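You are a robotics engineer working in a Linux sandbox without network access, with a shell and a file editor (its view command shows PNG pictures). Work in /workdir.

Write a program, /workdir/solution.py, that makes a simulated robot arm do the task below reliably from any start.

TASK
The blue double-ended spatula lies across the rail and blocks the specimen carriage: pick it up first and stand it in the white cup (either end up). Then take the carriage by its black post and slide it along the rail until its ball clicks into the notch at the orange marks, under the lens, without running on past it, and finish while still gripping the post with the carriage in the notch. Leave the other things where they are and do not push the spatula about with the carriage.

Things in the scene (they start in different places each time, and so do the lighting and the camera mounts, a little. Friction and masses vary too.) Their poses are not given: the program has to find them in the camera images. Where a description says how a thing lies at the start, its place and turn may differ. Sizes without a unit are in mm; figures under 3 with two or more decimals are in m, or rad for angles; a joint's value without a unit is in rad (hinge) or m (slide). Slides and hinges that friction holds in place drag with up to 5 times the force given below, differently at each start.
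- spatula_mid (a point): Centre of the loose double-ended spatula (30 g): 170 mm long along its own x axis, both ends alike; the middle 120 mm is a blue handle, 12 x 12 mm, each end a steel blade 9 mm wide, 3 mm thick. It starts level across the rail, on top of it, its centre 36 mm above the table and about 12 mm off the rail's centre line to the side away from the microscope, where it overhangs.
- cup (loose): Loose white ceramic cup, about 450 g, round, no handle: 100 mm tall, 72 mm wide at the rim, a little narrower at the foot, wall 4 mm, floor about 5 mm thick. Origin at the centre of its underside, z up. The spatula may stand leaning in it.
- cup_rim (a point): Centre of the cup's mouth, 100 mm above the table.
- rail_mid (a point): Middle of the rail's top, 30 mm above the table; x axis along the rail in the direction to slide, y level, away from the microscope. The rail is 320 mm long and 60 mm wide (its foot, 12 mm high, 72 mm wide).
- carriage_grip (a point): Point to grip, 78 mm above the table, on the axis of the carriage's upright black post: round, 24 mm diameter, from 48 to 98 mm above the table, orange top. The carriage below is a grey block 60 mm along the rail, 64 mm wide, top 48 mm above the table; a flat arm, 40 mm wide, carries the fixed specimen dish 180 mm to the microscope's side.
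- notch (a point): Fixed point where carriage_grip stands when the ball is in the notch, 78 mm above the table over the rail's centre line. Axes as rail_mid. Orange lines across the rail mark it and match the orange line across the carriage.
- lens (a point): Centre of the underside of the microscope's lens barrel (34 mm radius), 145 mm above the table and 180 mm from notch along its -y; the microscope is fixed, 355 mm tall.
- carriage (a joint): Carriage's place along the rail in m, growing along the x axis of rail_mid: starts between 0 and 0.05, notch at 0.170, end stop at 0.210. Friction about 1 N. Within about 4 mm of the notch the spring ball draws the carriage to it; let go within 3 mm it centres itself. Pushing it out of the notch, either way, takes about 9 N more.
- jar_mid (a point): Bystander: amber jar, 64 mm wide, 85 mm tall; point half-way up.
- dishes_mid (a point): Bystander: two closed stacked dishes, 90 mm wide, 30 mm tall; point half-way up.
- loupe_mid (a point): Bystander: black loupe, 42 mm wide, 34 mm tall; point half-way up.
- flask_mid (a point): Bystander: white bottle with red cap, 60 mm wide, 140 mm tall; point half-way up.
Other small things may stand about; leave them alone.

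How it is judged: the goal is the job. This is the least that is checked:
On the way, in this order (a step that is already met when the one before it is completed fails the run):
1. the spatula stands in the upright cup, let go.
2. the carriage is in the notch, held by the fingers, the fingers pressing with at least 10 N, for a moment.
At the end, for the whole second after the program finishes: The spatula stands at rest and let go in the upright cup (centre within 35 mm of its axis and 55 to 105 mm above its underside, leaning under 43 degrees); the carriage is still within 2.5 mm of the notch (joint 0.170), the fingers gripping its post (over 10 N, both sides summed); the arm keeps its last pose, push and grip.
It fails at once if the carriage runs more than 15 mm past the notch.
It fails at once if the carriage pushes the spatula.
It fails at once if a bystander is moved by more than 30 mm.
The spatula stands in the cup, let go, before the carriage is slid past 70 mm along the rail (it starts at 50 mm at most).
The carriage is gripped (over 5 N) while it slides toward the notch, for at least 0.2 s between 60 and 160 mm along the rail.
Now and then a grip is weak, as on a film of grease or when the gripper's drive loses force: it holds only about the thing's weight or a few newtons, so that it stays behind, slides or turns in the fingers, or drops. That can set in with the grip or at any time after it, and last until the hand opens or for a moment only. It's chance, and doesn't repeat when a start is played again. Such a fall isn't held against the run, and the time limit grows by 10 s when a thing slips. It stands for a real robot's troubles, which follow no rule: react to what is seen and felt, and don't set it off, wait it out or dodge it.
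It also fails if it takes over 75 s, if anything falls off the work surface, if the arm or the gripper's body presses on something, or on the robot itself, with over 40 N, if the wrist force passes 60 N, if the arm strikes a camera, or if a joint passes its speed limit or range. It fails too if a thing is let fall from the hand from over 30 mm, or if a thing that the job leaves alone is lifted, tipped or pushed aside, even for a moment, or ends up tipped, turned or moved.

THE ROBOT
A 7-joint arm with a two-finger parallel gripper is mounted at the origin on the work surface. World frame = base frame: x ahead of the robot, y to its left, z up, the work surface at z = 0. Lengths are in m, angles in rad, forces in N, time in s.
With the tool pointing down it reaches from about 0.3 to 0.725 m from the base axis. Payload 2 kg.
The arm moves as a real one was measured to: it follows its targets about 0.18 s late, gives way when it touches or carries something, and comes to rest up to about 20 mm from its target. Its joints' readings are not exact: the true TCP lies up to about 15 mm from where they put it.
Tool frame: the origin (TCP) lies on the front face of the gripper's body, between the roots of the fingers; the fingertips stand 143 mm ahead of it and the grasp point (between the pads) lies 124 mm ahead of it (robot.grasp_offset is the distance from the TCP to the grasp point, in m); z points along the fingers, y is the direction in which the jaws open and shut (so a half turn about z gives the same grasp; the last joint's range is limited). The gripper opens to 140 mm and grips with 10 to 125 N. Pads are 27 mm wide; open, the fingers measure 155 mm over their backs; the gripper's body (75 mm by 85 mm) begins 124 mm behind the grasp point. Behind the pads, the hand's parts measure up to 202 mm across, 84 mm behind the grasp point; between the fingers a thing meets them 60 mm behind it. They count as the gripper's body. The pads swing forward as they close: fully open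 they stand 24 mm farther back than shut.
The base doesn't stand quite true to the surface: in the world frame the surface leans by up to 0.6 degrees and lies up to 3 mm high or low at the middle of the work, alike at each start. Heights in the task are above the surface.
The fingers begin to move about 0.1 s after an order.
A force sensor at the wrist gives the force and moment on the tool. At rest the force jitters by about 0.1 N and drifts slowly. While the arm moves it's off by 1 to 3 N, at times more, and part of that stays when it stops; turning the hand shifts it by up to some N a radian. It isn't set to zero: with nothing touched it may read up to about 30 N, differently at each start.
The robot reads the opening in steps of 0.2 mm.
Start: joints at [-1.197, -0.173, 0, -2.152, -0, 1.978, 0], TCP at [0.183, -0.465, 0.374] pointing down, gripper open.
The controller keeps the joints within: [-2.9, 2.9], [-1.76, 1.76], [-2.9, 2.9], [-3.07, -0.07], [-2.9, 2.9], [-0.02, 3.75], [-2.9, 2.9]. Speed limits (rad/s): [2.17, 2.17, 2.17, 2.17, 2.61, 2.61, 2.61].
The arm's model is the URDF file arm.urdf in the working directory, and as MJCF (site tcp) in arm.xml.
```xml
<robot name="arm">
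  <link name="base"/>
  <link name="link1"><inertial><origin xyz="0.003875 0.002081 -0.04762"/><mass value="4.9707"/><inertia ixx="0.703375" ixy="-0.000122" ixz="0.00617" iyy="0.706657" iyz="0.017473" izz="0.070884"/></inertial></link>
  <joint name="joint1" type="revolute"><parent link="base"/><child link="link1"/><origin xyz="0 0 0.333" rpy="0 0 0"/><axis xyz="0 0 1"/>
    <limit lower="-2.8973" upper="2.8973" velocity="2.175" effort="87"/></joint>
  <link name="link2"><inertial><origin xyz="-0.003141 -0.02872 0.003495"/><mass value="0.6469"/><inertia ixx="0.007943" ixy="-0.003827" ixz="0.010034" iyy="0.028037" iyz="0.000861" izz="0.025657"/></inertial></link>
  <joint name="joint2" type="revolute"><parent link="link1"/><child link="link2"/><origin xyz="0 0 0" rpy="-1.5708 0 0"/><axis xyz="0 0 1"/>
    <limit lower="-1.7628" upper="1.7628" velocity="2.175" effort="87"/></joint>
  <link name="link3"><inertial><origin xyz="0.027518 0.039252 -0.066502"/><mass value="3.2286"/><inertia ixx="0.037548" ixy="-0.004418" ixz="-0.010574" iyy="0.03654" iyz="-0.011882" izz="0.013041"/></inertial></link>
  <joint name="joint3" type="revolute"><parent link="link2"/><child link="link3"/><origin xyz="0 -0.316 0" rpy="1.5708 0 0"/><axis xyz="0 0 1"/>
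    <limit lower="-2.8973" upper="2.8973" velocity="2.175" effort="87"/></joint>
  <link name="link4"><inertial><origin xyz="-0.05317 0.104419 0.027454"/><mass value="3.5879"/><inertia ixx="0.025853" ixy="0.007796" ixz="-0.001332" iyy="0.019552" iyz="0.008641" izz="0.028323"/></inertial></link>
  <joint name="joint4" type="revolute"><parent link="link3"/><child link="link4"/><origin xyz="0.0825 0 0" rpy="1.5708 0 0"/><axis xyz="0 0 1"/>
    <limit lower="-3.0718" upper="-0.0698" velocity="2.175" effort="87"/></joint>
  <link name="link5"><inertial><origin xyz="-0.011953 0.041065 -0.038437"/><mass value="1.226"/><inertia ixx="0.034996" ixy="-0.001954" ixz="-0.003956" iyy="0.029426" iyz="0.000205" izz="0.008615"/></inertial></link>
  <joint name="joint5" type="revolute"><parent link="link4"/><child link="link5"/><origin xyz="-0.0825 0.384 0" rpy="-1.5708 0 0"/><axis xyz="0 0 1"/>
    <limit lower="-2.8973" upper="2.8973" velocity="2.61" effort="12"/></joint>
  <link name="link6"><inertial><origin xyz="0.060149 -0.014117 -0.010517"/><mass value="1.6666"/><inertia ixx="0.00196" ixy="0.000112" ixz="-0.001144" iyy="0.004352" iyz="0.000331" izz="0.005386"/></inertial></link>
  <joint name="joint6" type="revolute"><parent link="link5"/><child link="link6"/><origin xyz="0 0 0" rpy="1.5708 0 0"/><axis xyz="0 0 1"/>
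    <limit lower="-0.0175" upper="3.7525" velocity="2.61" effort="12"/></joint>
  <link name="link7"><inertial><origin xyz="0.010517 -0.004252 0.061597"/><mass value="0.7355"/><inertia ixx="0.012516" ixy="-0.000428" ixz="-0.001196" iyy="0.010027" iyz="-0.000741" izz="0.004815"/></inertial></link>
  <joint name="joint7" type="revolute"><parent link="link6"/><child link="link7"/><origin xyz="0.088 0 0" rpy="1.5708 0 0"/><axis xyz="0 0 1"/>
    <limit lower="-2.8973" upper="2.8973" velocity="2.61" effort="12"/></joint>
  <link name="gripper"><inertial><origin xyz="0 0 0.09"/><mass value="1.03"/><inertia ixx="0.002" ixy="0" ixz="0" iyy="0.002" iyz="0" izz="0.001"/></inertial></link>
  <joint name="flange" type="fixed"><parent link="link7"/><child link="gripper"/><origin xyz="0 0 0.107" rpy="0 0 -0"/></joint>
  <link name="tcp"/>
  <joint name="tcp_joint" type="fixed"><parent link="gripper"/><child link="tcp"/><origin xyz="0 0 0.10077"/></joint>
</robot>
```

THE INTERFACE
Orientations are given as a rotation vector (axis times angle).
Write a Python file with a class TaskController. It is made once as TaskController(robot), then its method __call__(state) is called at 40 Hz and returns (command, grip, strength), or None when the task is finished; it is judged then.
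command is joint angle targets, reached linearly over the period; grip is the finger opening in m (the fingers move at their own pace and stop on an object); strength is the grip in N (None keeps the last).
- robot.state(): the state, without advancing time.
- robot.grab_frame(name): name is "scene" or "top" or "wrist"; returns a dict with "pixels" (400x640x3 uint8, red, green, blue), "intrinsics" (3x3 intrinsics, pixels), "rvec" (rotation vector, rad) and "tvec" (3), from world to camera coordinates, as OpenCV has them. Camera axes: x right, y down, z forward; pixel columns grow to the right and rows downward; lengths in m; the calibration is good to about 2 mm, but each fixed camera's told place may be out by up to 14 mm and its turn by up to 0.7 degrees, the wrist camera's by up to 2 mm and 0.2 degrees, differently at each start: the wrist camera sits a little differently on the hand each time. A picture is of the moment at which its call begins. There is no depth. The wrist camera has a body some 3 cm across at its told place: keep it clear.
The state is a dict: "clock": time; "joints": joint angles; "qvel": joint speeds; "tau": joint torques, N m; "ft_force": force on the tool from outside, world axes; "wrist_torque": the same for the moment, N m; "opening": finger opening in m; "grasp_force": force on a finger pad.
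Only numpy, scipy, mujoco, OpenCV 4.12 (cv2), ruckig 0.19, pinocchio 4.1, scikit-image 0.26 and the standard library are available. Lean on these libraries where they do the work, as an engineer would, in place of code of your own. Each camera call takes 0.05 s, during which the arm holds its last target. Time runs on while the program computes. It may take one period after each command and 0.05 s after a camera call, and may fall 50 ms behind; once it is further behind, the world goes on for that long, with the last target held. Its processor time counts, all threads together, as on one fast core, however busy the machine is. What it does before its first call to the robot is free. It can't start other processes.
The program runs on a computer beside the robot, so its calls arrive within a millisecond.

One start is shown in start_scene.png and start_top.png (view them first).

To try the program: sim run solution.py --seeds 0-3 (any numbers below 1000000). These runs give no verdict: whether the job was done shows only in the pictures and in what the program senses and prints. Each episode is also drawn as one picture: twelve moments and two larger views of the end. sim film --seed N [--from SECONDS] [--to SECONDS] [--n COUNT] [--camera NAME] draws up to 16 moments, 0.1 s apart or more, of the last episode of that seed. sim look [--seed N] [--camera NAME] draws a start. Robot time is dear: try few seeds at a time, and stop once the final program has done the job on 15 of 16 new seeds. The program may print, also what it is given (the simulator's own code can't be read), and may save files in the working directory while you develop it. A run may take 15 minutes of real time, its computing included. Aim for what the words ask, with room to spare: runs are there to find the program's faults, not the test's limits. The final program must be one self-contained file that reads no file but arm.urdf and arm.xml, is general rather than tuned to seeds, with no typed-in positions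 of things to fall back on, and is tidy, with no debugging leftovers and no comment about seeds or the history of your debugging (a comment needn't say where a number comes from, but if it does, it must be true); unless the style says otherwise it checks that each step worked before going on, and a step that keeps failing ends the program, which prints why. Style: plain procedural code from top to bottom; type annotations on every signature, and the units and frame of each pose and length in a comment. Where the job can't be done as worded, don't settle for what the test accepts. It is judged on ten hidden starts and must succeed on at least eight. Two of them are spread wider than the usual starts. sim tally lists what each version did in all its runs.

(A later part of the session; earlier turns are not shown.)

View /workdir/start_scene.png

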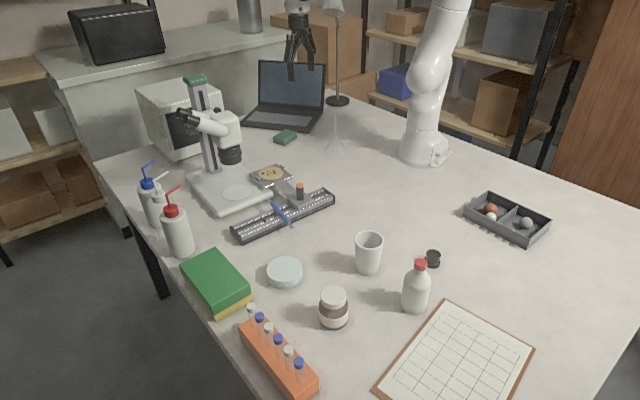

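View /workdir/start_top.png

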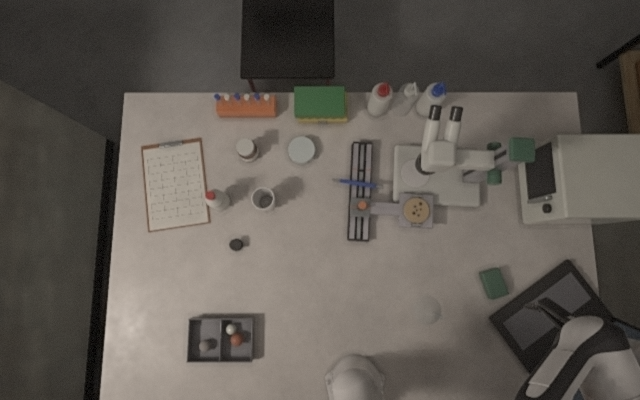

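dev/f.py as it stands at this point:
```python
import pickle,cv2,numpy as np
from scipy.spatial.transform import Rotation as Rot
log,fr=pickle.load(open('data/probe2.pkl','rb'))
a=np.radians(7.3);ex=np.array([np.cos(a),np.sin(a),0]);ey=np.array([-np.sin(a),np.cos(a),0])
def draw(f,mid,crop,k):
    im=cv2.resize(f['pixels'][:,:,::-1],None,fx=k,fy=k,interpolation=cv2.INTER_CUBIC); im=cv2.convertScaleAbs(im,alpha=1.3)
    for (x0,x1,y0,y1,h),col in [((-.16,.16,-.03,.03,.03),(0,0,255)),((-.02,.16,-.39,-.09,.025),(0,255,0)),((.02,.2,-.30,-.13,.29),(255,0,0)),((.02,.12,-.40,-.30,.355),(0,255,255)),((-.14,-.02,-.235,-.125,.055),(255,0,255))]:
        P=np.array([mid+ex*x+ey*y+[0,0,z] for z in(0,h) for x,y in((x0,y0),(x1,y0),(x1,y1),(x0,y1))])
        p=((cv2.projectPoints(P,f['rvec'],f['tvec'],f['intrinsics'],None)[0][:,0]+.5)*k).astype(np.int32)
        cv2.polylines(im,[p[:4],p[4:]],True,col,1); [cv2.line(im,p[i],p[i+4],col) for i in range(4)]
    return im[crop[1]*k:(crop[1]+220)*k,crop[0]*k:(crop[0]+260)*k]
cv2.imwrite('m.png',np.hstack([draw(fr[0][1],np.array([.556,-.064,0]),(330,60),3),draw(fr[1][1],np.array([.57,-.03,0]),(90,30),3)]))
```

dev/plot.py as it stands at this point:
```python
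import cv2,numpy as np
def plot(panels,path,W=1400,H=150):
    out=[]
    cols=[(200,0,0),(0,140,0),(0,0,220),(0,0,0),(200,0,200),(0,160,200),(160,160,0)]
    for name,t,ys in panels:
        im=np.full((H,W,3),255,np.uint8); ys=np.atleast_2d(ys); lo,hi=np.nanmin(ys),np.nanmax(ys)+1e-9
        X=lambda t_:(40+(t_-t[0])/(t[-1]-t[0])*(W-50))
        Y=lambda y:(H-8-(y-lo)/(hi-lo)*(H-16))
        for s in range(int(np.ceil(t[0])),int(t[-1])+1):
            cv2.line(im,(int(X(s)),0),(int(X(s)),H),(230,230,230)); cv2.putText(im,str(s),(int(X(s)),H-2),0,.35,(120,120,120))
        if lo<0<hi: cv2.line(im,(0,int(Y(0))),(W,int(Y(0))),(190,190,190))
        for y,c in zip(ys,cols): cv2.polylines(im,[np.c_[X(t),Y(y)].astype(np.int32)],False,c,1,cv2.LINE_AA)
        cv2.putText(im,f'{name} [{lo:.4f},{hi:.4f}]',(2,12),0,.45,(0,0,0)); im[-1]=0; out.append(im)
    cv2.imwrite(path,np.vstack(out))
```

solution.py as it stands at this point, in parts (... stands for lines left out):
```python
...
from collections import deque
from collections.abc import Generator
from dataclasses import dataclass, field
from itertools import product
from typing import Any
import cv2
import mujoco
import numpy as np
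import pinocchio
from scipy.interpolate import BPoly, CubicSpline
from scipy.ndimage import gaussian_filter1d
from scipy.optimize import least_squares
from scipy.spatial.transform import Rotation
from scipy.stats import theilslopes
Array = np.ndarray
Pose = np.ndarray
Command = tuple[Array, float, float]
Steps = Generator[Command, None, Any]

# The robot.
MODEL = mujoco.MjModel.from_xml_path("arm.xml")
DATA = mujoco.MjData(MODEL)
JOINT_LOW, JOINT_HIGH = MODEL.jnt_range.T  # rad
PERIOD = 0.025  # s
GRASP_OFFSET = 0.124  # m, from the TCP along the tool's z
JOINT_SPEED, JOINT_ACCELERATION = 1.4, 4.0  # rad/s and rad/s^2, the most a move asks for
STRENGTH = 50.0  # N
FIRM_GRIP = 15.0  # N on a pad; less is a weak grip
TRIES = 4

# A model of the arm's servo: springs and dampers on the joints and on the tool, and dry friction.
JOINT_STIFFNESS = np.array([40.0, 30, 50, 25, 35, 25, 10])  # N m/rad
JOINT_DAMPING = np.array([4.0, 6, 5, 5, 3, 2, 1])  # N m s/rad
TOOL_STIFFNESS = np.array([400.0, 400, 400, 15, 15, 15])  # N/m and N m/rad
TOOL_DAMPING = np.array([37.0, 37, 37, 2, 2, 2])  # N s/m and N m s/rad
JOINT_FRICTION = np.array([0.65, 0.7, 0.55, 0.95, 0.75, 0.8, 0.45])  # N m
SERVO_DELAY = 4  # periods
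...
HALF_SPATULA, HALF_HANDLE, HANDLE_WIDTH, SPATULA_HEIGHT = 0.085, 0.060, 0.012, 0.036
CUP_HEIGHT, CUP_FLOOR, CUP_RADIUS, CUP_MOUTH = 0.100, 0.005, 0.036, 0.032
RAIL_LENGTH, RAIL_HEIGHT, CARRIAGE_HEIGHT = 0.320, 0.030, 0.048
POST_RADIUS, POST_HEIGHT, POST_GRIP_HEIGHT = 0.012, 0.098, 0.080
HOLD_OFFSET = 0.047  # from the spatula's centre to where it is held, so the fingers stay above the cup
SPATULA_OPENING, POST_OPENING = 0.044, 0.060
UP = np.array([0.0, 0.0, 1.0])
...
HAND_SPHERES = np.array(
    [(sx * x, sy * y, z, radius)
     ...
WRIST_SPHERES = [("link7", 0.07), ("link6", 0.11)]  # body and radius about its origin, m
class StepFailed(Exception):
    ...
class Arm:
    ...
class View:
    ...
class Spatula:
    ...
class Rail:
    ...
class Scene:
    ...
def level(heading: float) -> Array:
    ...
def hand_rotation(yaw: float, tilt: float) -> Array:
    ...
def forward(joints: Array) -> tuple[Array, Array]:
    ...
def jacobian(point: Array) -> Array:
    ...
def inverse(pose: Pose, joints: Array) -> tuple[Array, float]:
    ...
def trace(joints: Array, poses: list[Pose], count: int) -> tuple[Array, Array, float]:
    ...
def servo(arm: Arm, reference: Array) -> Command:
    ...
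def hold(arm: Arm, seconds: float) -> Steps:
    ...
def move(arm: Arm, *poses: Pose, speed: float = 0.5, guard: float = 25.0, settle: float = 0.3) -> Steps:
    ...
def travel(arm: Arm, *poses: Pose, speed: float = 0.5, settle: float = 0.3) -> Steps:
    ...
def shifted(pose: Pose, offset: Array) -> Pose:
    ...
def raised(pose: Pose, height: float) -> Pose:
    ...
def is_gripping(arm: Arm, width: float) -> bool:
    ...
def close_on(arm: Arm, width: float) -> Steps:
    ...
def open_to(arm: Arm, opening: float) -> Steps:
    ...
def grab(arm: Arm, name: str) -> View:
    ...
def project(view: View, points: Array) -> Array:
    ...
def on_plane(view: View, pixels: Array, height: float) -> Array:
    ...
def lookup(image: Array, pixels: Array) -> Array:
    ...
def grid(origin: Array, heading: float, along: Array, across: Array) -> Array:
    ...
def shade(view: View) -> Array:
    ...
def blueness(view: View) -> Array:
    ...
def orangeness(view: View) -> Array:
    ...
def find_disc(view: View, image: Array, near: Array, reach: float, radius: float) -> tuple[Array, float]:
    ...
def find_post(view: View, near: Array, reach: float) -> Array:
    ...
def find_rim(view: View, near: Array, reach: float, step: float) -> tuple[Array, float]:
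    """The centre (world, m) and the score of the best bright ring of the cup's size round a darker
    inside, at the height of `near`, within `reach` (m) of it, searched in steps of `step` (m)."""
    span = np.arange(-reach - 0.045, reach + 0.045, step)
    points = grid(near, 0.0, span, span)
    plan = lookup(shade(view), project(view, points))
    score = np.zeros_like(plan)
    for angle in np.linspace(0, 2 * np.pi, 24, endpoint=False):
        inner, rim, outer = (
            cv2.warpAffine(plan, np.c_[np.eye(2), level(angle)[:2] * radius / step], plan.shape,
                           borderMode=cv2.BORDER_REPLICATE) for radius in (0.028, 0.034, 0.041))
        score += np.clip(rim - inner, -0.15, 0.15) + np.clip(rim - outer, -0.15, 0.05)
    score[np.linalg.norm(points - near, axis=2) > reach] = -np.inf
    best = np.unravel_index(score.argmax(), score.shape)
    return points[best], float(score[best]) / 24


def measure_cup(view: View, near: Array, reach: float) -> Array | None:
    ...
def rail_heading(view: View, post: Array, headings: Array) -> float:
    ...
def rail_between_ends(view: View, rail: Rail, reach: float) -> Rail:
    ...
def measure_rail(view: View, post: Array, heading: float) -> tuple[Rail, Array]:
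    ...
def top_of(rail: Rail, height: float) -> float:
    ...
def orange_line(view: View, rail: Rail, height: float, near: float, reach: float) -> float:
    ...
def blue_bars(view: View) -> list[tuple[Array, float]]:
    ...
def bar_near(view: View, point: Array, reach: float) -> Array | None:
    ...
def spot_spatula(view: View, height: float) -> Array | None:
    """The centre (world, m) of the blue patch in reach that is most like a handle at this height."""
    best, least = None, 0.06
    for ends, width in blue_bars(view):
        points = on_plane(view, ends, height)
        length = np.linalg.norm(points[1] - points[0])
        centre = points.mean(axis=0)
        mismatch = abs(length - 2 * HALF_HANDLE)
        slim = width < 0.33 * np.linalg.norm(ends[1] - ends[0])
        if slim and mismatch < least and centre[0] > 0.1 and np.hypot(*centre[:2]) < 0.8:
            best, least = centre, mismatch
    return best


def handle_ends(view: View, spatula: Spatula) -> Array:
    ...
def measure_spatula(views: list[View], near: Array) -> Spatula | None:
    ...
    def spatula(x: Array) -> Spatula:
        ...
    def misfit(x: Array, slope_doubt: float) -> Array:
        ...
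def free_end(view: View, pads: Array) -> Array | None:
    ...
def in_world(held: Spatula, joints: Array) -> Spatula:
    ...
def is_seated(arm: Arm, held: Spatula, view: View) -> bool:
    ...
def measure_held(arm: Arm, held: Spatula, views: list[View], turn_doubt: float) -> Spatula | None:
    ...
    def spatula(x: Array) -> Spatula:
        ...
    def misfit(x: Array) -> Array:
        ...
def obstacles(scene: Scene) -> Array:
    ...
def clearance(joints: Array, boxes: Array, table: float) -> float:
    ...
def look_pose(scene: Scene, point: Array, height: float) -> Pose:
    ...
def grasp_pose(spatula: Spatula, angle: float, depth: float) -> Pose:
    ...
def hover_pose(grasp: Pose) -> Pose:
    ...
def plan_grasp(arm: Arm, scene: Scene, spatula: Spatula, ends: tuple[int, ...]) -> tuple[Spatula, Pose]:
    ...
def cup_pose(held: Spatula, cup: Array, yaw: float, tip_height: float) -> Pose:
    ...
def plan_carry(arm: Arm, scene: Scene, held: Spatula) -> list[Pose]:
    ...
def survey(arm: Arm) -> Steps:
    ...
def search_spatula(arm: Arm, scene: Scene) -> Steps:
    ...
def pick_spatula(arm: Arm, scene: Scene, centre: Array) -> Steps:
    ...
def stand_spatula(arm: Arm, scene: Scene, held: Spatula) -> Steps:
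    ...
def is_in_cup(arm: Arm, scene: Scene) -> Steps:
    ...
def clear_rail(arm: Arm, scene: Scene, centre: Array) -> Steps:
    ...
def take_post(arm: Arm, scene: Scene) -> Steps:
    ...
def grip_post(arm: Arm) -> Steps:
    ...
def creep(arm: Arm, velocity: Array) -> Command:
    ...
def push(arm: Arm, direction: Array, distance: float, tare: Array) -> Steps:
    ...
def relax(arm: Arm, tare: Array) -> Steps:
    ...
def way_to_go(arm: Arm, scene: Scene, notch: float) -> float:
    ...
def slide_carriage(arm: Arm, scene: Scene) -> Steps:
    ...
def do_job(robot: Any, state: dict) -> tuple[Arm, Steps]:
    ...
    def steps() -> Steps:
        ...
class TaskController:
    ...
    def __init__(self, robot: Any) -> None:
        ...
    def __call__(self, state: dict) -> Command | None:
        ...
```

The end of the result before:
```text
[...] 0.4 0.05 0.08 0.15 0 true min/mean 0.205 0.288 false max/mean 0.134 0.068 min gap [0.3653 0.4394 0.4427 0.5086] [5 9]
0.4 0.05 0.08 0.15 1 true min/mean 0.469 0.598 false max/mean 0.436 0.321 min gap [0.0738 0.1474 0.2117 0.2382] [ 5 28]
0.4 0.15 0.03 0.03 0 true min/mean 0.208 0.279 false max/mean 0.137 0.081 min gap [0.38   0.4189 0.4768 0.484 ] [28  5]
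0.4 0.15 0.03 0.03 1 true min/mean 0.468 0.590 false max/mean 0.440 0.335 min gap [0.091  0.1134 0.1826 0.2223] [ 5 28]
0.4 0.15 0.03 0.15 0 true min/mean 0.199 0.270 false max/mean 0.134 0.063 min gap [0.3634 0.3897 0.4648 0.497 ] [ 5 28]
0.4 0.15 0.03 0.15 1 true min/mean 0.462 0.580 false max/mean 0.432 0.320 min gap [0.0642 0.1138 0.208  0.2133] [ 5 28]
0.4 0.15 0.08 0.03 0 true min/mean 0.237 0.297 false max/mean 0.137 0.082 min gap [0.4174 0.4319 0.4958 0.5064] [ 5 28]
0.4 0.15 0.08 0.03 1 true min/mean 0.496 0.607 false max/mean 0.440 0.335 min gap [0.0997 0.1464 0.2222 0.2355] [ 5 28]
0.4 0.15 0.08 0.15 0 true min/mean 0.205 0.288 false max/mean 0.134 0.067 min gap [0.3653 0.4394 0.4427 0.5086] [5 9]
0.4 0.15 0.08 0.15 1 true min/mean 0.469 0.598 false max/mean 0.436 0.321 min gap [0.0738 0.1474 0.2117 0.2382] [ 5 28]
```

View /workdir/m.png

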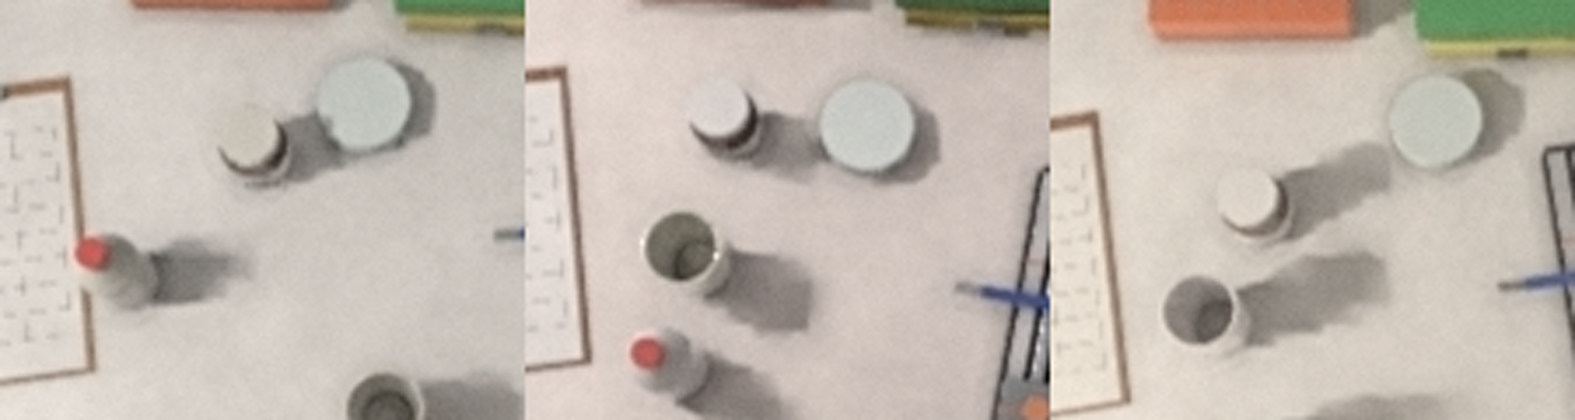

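```bash
cd /workdir; python - <<'E'
s=open('solution.py').read()
s=s.replace('''    """The centre (world, m) and the score of the best bright ring of the cup's size round a darker
    inside, at the height of `near`, within `reach` (m) of it, searched in steps of `step` (m)."""''','''    """The centre (world, m) and the score of the best light ring of the cup's size that is dark inside
    and has table round it, at the height of `near`, within `reach` of it, in steps of `step` (m)."""''')
s=s.replace('''    score = np.zeros_like(plan)
''','''    plan -= np.median(plan)
    score = np.zeros_like(plan)
''')
s=s.replace("(0.028, 0.034, 0.041))","(0.027, 0.034, 0.041))")
s=s.replace('''        score += np.clip(rim - inner, -0.15, 0.15) + np.clip(rim - outer, -0.15, 0.05)
    score[np.linalg.norm(points - near, axis=2) > reach] = -np.inf
''','''        score += np.clip(rim - inner, -0.15, 0.4) + np.clip(rim - outer, -0.03, 0.08)
        score -= np.clip(-rim, 0, 1) + np.minimum(np.abs(outer), 0.5) / 2
    score[(np.linalg.norm(points - near, axis=2) > reach) | (np.linalg.norm(points, axis=2) > REACH)] = -np.inf
''')
s=s.replace("np.hypot(*centre[:2]) < 0.8:","np.hypot(*centre[:2]) < REACH:")
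s=s.replace("JOINT_SPEED, JOINT_ACC","REACH = 0.8  # m from the base; things are not looked for beyond it\nJOINT_SPEED, JOINT_ACC",1)
open('solution.py','w').write(s)
E
python dev/t1.py | cut -c1-140 | awk 'NR%5==0||NR>55'
cat > dev/wrap.py <<'E'
import sys,pickle,time,os,inspect,traceback,types
import numpy as np
S=types.ModuleType('sol'); sys.modules['sol']=S
exec(compile(open('solution.py').read(),'solution.py','exec'),S.__dict__)
np.set_printoptions(precision=4,suppress=True,linewidth=200)
CLK=[0]; EV=[]
def short(r):
    if isinstance(r,(tuple,list)): return '('+', '.join(short(x) for x in r)+')'
    if isinstance(r,(float,np.floating)): return '%.4f'%r
    if hasattr(r,'__dataclass_fields__'): return short(list(r.__dict__.values()))
    return str(r)
def spy(n):
    f=getattr(S,n)
    if inspect.isgeneratorfunction(f):
        def g(*a,**k):
            t=CLK[0]; r=yield from f(*a,**k); EV.append('%5.1f-%.1f %s -> %s'%(t,CLK[0],n,short(r))); return r
    else:
        def g(*a,**k):
            r=f(*a,**k); EV.append('%5.1f %s -> %s'%(CLK[0],n,short(r))); return r
    setattr(S,n,g)
for n in 'measure_cup measure_rail measure_spatula measure_held is_seated plan_grasp plan_carry close_on is_in_cup take_post way_to_go search_spatula'.split(): spy(n)
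_m=S.move
def move(arm,*a,**k):
    r=yield from _m(arm,*a,**k)
    if not r: EV.append('%5.1f GUARD %s at %s short by %s'%(CLK[0],k.get('guard'),arm.pose,a[-1][:3]-arm.pose[:3]))
    return r
S.move=move
class Rob:
    def __init__(s,r): s.r=r; s.fr=[]
    def __getattr__(s,n): return getattr(s.r,n)
    def grab_frame(s,n):
        f=s.r.grab_frame(n); s.fr.append((n,f,s.st)); return f
class TaskController:
    def __init__(s,robot): s.r=Rob(robot); s.c=S.TaskController(s.r); s.log=[]
    def hook(s,st,c): return c
    def __call__(s,st):
        CLK[0]=st['clock']; s.r.st=st
        try: c=s.c(st)
        except Exception: print(traceback.format_exc()); c=None
        if c is not None: c=s.hook(st,c)
        if c is None or st['clock']>84:
            n=len(os.listdir('data/runs')); pickle.dump((s.log,s.r.fr,EV,s.c.arm.camera_shift),open(f'data/runs/{n}.pkl','wb')); print('saved run',n); return None
        while len(EV)>getattr(s,'k',0): print(EV[getattr(s,'k',0)]); s.k=getattr(s,'k',0)+1
        s.log.append((st,c,s.c.arm.pose)); return c
E
mkdir -p data/runs; sim run dev/wrap.py --seeds 1
```

```text
104.png [0.5571 0.0416] L 0.120 post -0.102 -0.011 0.12 h 7 cup [0.57   0.1979] 0.307 next 0.112 [0.375  0.4109] 0.11s
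109.png [0.5528 0.0744] L 0.116 post -0.11 -0.008 0.13 h -10 cup [0.6015 0.4065] 0.292 next 0.086 [0.4005 0.3705] 0.09s
114.png [ 0.5921 -0.0096] L 0.120 post -0.098 -0.012 0.13 h 5 cup [0.4649 0.1807] 0.301 next 0.047 [0.4319 0.3457] 0.09s
119.png [ 0.618  -0.0866] L 0.121 post -0.113 -0.008 0.13 h -3 cup [0.4952 0.221 ] 0.284 next 0.114 [0.4022 0.359 ] 0.10s
124.png [ 0.5676 -0.0878] L 0.118 post -0.116 -0.012 0.13 h -7 cup [0.6326 0.2935] 0.277 next 0.110 [0.3356 0.3505] 0.10s
129.png [ 0.6379 -0.0573] L 0.119 post -0.096 -0.012 0.15 h -7 cup [0.5512 0.3272] 0.322 next 0.055 [ 0.6532 -0.2638] 0.17s
134.png [0.6554 0.0052] L 0.116 post -0.103 -0.011 0.09 h -21 cup [0.3914 0.2517] 0.332 next 0.066 [ 0.6254 -0.1953] 0.12s
139.png [0.5937 0.1081] L 0.117 post -0.103 -0.007 0.11 h 3 cup [0.4773 0.2087] 0.287 next 0.055 [0.4503 0.3557] 0.13s
3 Rail(mid=array([ 0.5823, -0.0714,  0.0336]), heading=np.float64(0.12830695105652865)) [ 0.5068 -0.0791  0.1016] 0.025748729705810547
   Spatula(centre=array([ 0.6071, -0.0602,  0.0408]), axis=array([-0.1086,  0.9941,  0.0001])) 0.06734299659729004
[0.5816 0.2904 0.1022] (array([0.581, 0.289, 0.1  ]), 0.2302441398302714) 0.10514140129089355
[0.5786 0.2864 0.0975] (array([0.579, 0.284, 0.1  ]), 0.348344365755717) 0.11177921295166016
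seed 1: ran (38.7 s, 0.45 s of it while the program computed)
  peaks (forces smoothed over 0.04 s; joint_speed as a share of its limit): {'wrist_N': 12.89, 'joint_speed': 0.65}
  printed:
      6.3 measure_cup -> [0.5817 0.2908 0.1034]
      8.1 measure_rail -> (([ 0.5824 -0.074   0.0372], 0.1260), [ 0.507  -0.0827  0.1052])
      8.1 measure_spatula -> ([ 0.6059 -0.0602  0.0415], [-0.1084  0.9941  0.0004])
      8.1 plan_grasp -> (([ 0.6059 -0.0602  0.0415], [ 0.1084 -0.9941 -0.0004]), [ 0.6006 -0.0112  0.0448  1.6795 -0.6105])
     10.1 measure_spatula -> ([ 0.6054 -0.0574  0.0391], [-0.1116  0.9938  0.001 ])
     10.1 plan_grasp -> (([ 0.6054 -0.0574  0.0391], [ 0.1116 -0.9938 -0.001 ]), [ 0.5999 -0.0084  0.0424  1.6826 -0.6099])
     12.7-13.3 close_on -> True
     13.3 measure_held -> ([-0.0378  0.0016  0.0317], [-0.8148  0.      0.5797])
     14.0 is_seated -> True
     14.0 plan_carry -> ([ 0.5999 -0.0084  0.2914  1.6826 -0.6099], [0.5735 0.3227 0.2914 1.7727 0.    ], [0.5735 0.3227 0.2714 1.7727 0.7854])
     17.1 is_seated -> False
     17.1 measure_held -> ([-0.0342  0.0011  0.0321], [-0.7569  0.      0.6535])
     17.1 measure_cup -> [0.5788 0.2869 0.0981]
     17.9 is_seated -> True
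     17.9 measure_cup -> [0.5785 0.2873 0.0971]
     21.9 GUARD 3.0 at [0.5764 0.2917 0.1368 1.7727 0.7854] short by [ 0.0001 -0.0005 -0.0071]
     23.1-24.7 is_in_cup -> True
     27.6 measure_rail -> (([ 0.5802 -0.0758  0.037 ], 0.1332), [ 0.505  -0.0856  0.105 ])
     24.7-29.4 take_post -> 0.0688
     29.6-30.3 close_on -> True
     30.3 way_to_go -> 0.1434
     33.4 way_to_go -> 0.0297
    Done: the carriage is 0.7 mm from the marks.
    saved run 0
seed 1 drawn, picture: /workdir/pics/film_3_1.png
1 run
```

```bash
cd /workdir; cat > dev/show.py <<'E'
import sys,pickle; sys.path.insert(0,'dev'); sys.path.insert(0,'.')
from solution import *; from plot import plot
log,fr,EV,sh=pickle.load(open(f'data/runs/{sys.argv[1]}.pkl','rb'))
a,b=(float(sys.argv[2]),float(sys.argv[3])) if len(sys.argv)>2 else (0,99)
L=[l for l in log if a<=l[0]['clock']<=b]; g=lambda k:np.array([l[0][k] for l in L])
t=g('clock'); P=np.array([forward(q)[0] for q in g('joints')]); W=np.array([l[2] for l in L])
plot([('x',t,[P[:,0],W[:,0]]),('z',t,[P[:,2],W[:,2]]),('err',t,(P-W[:,:3]).T),('v',t,np.gradient(P,t,axis=0).T),('f',t,(g('ft_force')-g('ft_force')[0]).T),('op',t,g('opening')),('gf',t,g('grasp_force'))],'p.png',H=140)
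im=[]
for n,f,st in fr:
    if a<=st['clock']<=b and (n=='wrist' or len(sys.argv)>4):
        x=f['pixels'][:,:,::-1].copy(); cv2.putText(x,'%.1f'%st['clock'],(5,20),0,.7,(0,255,255),2); im.append(x)
im=im[:16]; k=3 if len(im)<=9 else 4
while len(im)%k: im.append(im[0]*0)
cv2.imwrite('m.png',cv2.resize(np.vstack([np.hstack(im[i:i+k]) for i in range(0,len(im),k)]),None,fx=2.8/k,fy=2.8/k,interpolation=cv2.INTER_AREA)); print(sh)
E
python dev/show.py 0 12 40
```

View /workdir/m.png

View /workdir/p.png

View /workdir/pics/film_3_1.png

```text
{'top': array([ 0.02305288, -0.02457455,  0.00793116]), 'scene': array([ 0.00033102, -0.01247415,  0.01488118])}
```

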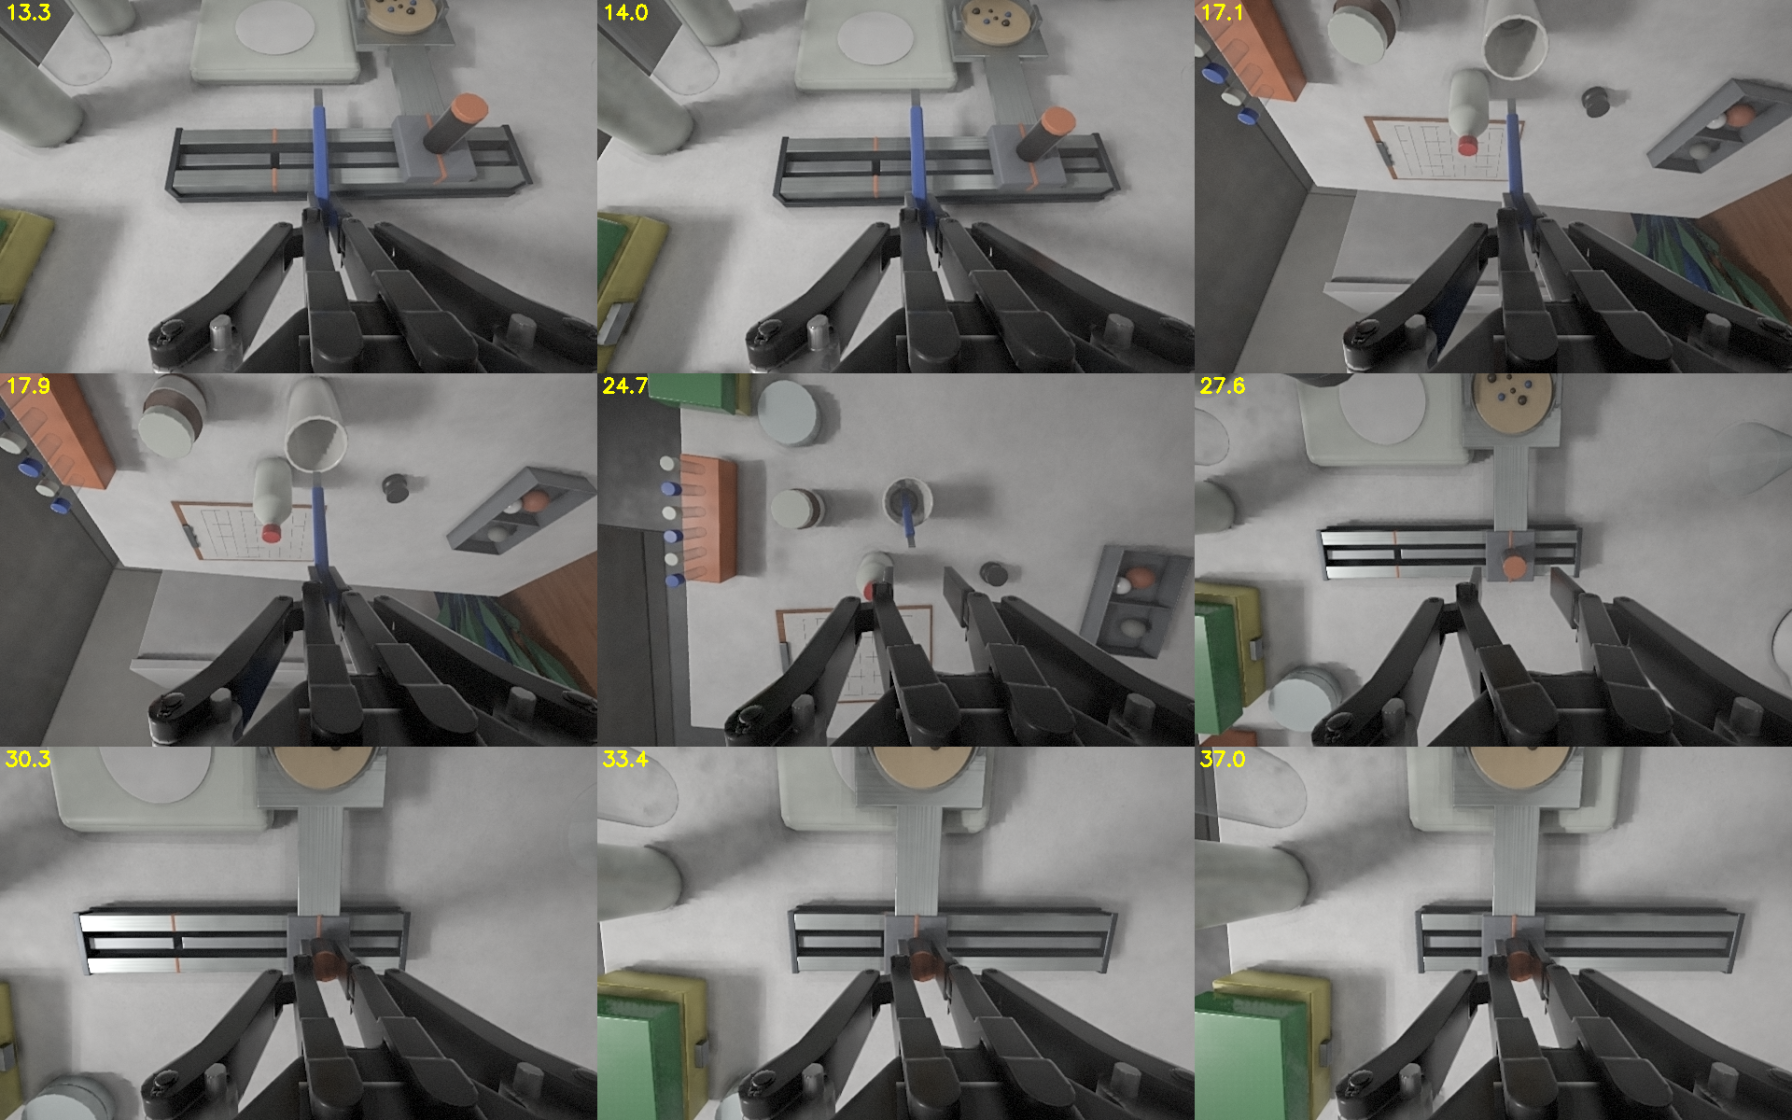

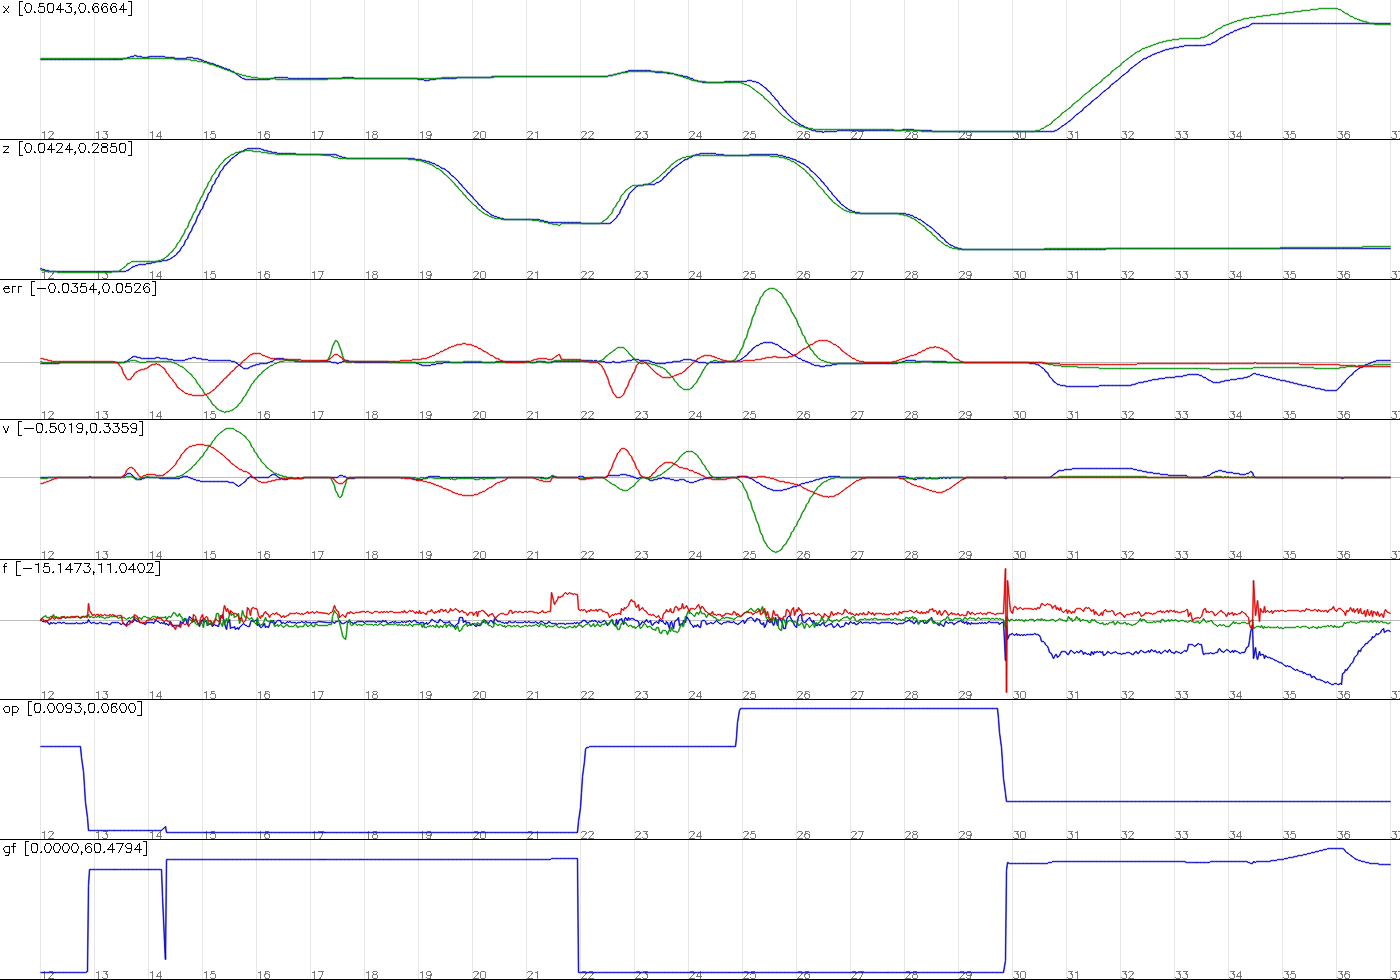

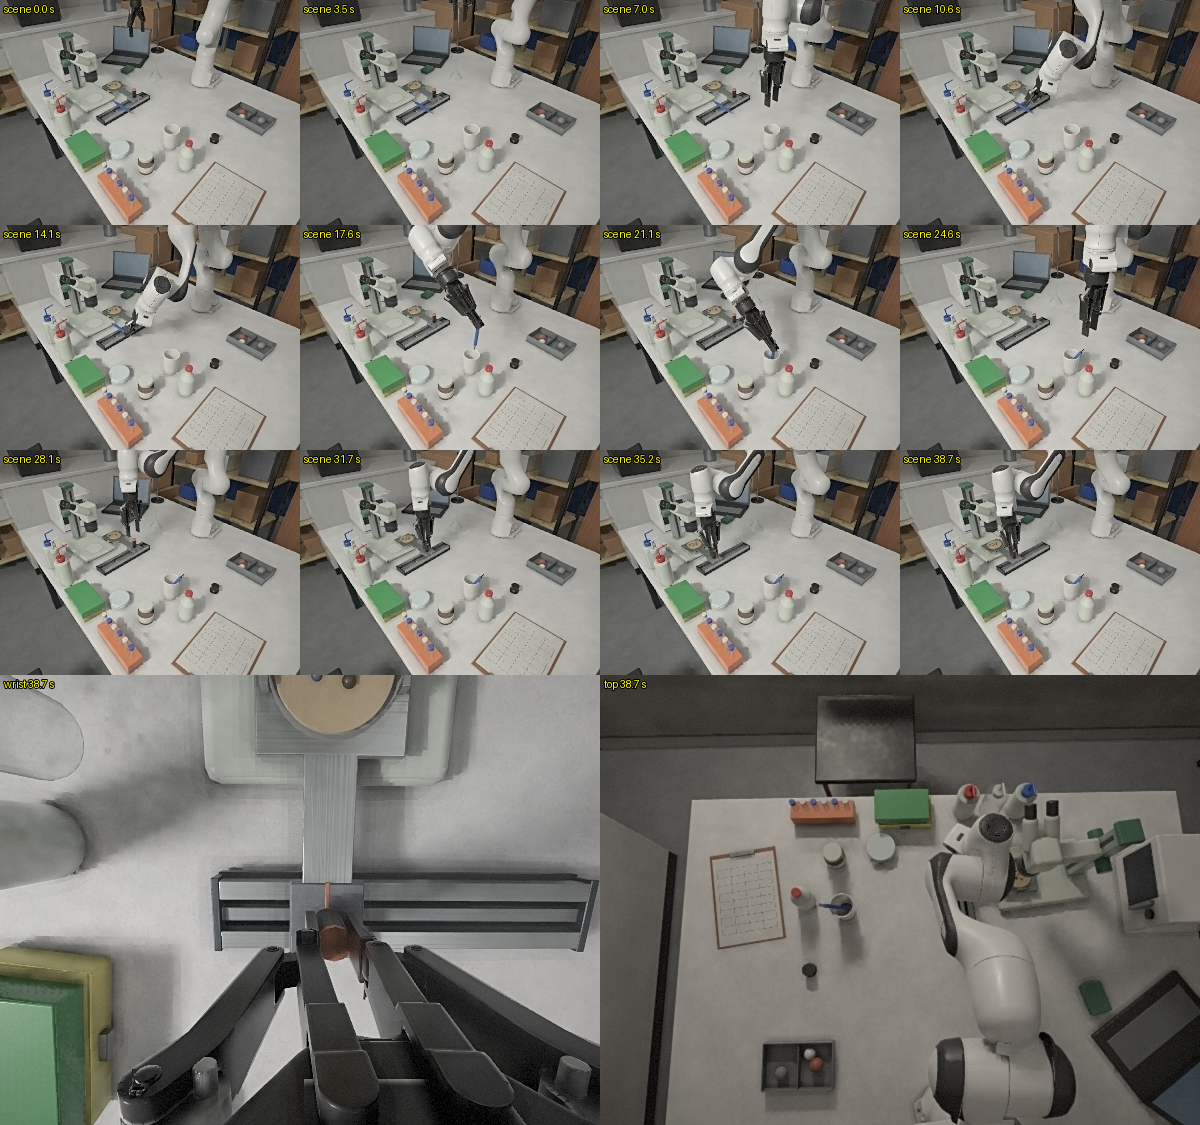

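```bash
cd /workdir; cat > dev/click.py <<'E'
import sys,pickle; sys.path.insert(0,'dev'); sys.path.insert(0,'.')
from solution import *
log,fr,EV,sh=pickle.load(open(f'data/runs/{sys.argv[1]}.pkl','rb'))
a,b=float(sys.argv[2]),float(sys.argv[3]); P0=forward(log[-1][0]['joints'])[0]; d=level(log[-1][2][3]-np.pi/2)
tare=[l[0]['ft_force'] for l in log if l[0]['opening']>.055][-5]
for st,c,p in log[::int(sys.argv[4]) if len(sys.argv)>4 else 1]:
    if a<=st['clock']<=b: print('%.3f x %.2f ref %.2f F %.1f Fz %.1f gf %.0f op %.1f'%(st['clock'],(forward(st['joints'])[0]-P0)@d*1e3,(p[:3]-P0)@d*1e3,(st['ft_force']-tare)@d,(st['ft_force']-tare)[2],st['grasp_force'],st['opening']*1e3))
E
python dev/click.py 0 33.9 34.7; python dev/click.py 0 34.7 37 6;  python dev/click.py 0 14.1 14.4
```

```text
33.900 x -17.83 ref -3.56 F -6.1 Fz 0.3 gf 54 op 21.8
33.925 x -16.76 ref -2.70 F -6.4 Fz 0.2 gf 54 op 21.8
33.950 x -15.73 ref -1.87 F -6.0 Fz -0.1 gf 54 op 21.8
33.975 x -14.71 ref -1.08 F -5.8 Fz -0.5 gf 54 op 21.8
34.000 x -13.81 ref -0.32 F -6.1 Fz 0.3 gf 54 op 21.8
34.025 x -12.88 ref 0.40 F -6.2 Fz -0.2 gf 54 op 21.8
34.050 x -12.01 ref 1.09 F -6.3 Fz 0.2 gf 54 op 21.8
34.075 x -11.21 ref 1.75 F -6.0 Fz 0.3 gf 54 op 21.8
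34.100 x -10.41 ref 2.38 F -6.3 Fz -0.3 gf 54 op 21.8
34.125 x -9.68 ref 2.98 F -6.0 Fz 0.0 gf 54 op 21.8
34.150 x -8.95 ref 3.55 F -6.1 Fz -0.1 gf 54 op 21.8
34.175 x -8.24 ref 4.10 F -6.2 Fz -0.2 gf 54 op 21.8
34.200 x -7.59 ref 4.63 F -6.4 Fz 0.0 gf 54 op 21.8
34.225 x -6.93 ref 5.12 F -6.6 Fz 0.2 gf 54 op 21.8
34.250 x -6.33 ref 5.60 F -6.3 Fz 0.5 gf 54 op 21.8
34.275 x -5.75 ref 6.05 F -6.3 Fz 0.5 gf 54 op 21.8
34.300 x -5.20 ref 6.49 F -6.4 Fz 0.2 gf 54 op 21.8
34.325 x -4.64 ref 6.90 F -5.9 Fz 0.1 gf 54 op 21.8
34.350 x -4.05 ref 7.29 F -5.3 Fz -0.4 gf 54 op 21.8
34.375 x -3.33 ref 7.66 F -5.0 Fz -0.8 gf 53 op 21.8
34.400 x -2.51 ref 7.99 F -3.7 Fz -2.2 gf 53 op 21.8
34.425 x -1.59 ref 8.29 F -2.1 Fz -2.8 gf 53 op 21.8
34.450 x -0.50 ref 8.54 F -0.4 Fz -3.0 gf 53 op 21.8
34.475 x 0.24 ref 8.77 F -7.8 Fz 7.1 gf 54 op 21.8
34.500 x 0.19 ref 9.01 F -5.5 Fz -0.3 gf 53 op 21.8
34.525 x 0.21 ref 9.24 F -7.1 Fz 1.2 gf 54 op 21.8
34.550 x 0.25 ref 9.47 F -7.8 Fz 2.8 gf 54 op 21.8
34.575 x 0.20 ref 9.70 F -6.2 Fz -1.5 gf 54 op 21.8
34.600 x 0.21 ref 9.93 F -7.1 Fz 1.1 gf 54 op 21.8
34.625 x 0.20 ref 10.16 F -6.9 Fz 0.5 gf 54 op 21.8
34.650 x 0.21 ref 10.39 F -6.9 Fz 0.3 gf 54 op 21.8
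34.675 x 0.19 ref 10.62 F -7.6 Fz 1.5 gf 54 op 21.8
34.700 x 0.22 ref 10.85 F -7.1 Fz 0.2 gf 54 op 21.8
34.775 x 0.21 ref 11.54 F -7.4 Fz 0.2 gf 54 op 21.8
34.925 x 0.24 ref 12.92 F -8.4 Fz 0.7 gf 55 op 21.8
35.075 x 0.28 ref 14.29 F -9.3 Fz 0.4 gf 55 op 21.8
35.225 x 0.34 ref 15.66 F -10.1 Fz 0.7 gf 56 op 21.8
35.375 x 0.37 ref 17.01 F -10.4 Fz 0.7 gf 57 op 21.8
35.525 x 0.43 ref 18.35 F -11.0 Fz 0.8 gf 58 op 21.8
35.675 x 0.46 ref 19.68 F -12.1 Fz 0.8 gf 59 op 21.8
35.825 x 0.53 ref 20.78 F -12.7 Fz 0.8 gf 60 op 21.8
35.975 x 0.59 ref 20.78 F -12.9 Fz 1.0 gf 60 op 21.8
36.125 x 0.47 ref 16.11 F -10.9 Fz 0.8 gf 60 op 21.8
36.275 x 0.31 ref 10.02 F -8.8 Fz 1.4 gf 57 op 21.8
36.425 x 0.21 ref 5.27 F -5.8 Fz 0.2 gf 54 op 21.8
36.575 x 0.13 ref 1.92 F -4.4 Fz 0.9 gf 53 op 21.8
36.725 x 0.09 ref -0.37 F -2.6 Fz 0.3 gf 53 op 21.8
36.875 x 0.03 ref -1.18 F -1.3 Fz -0.7 gf 52 op 21.8
14.100 x -34.93 ref -37.77 F -0.2 Fz -1.0 gf 50 op 9.8
14.125 x -34.85 ref -37.77 F 0.3 Fz -1.2 gf 50 op 9.8
14.150 x -34.79 ref -37.77 F 0.5 Fz -1.1 gf 50 op 9.8
14.175 x -34.75 ref -37.77 F 0.3 Fz -0.8 gf 50 op 9.8
14.200 x -34.76 ref -37.77 F 0.3 Fz -0.9 gf 50 op 9.8
14.225 x -34.80 ref -37.77 F -0.1 Fz -1.0 gf 50 op 9.8
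14.250 x -34.88 ref -37.77 F 0.0 Fz -1.0 gf 50 op 9.8
14.275 x -35.01 ref -37.77 F -0.0 Fz -1.4 gf 37 op 10.5
14.300 x -35.16 ref -37.77 F 0.1 Fz -1.5 gf 15 op 11.3
14.325 x -35.29 ref -37.76 F -0.2 Fz -1.3 gf 6 op 11.8
14.350 x -35.45 ref -37.76 F -0.2 Fz -1.3 gf 55 op 9.3
14.375 x -35.61 ref -37.75 F -0.4 Fz -1.6 gf 55 op 9.3
14.400 x -35.77 ref -37.75 F 0.0 Fz -1.7 gf 55 op 9.3
```

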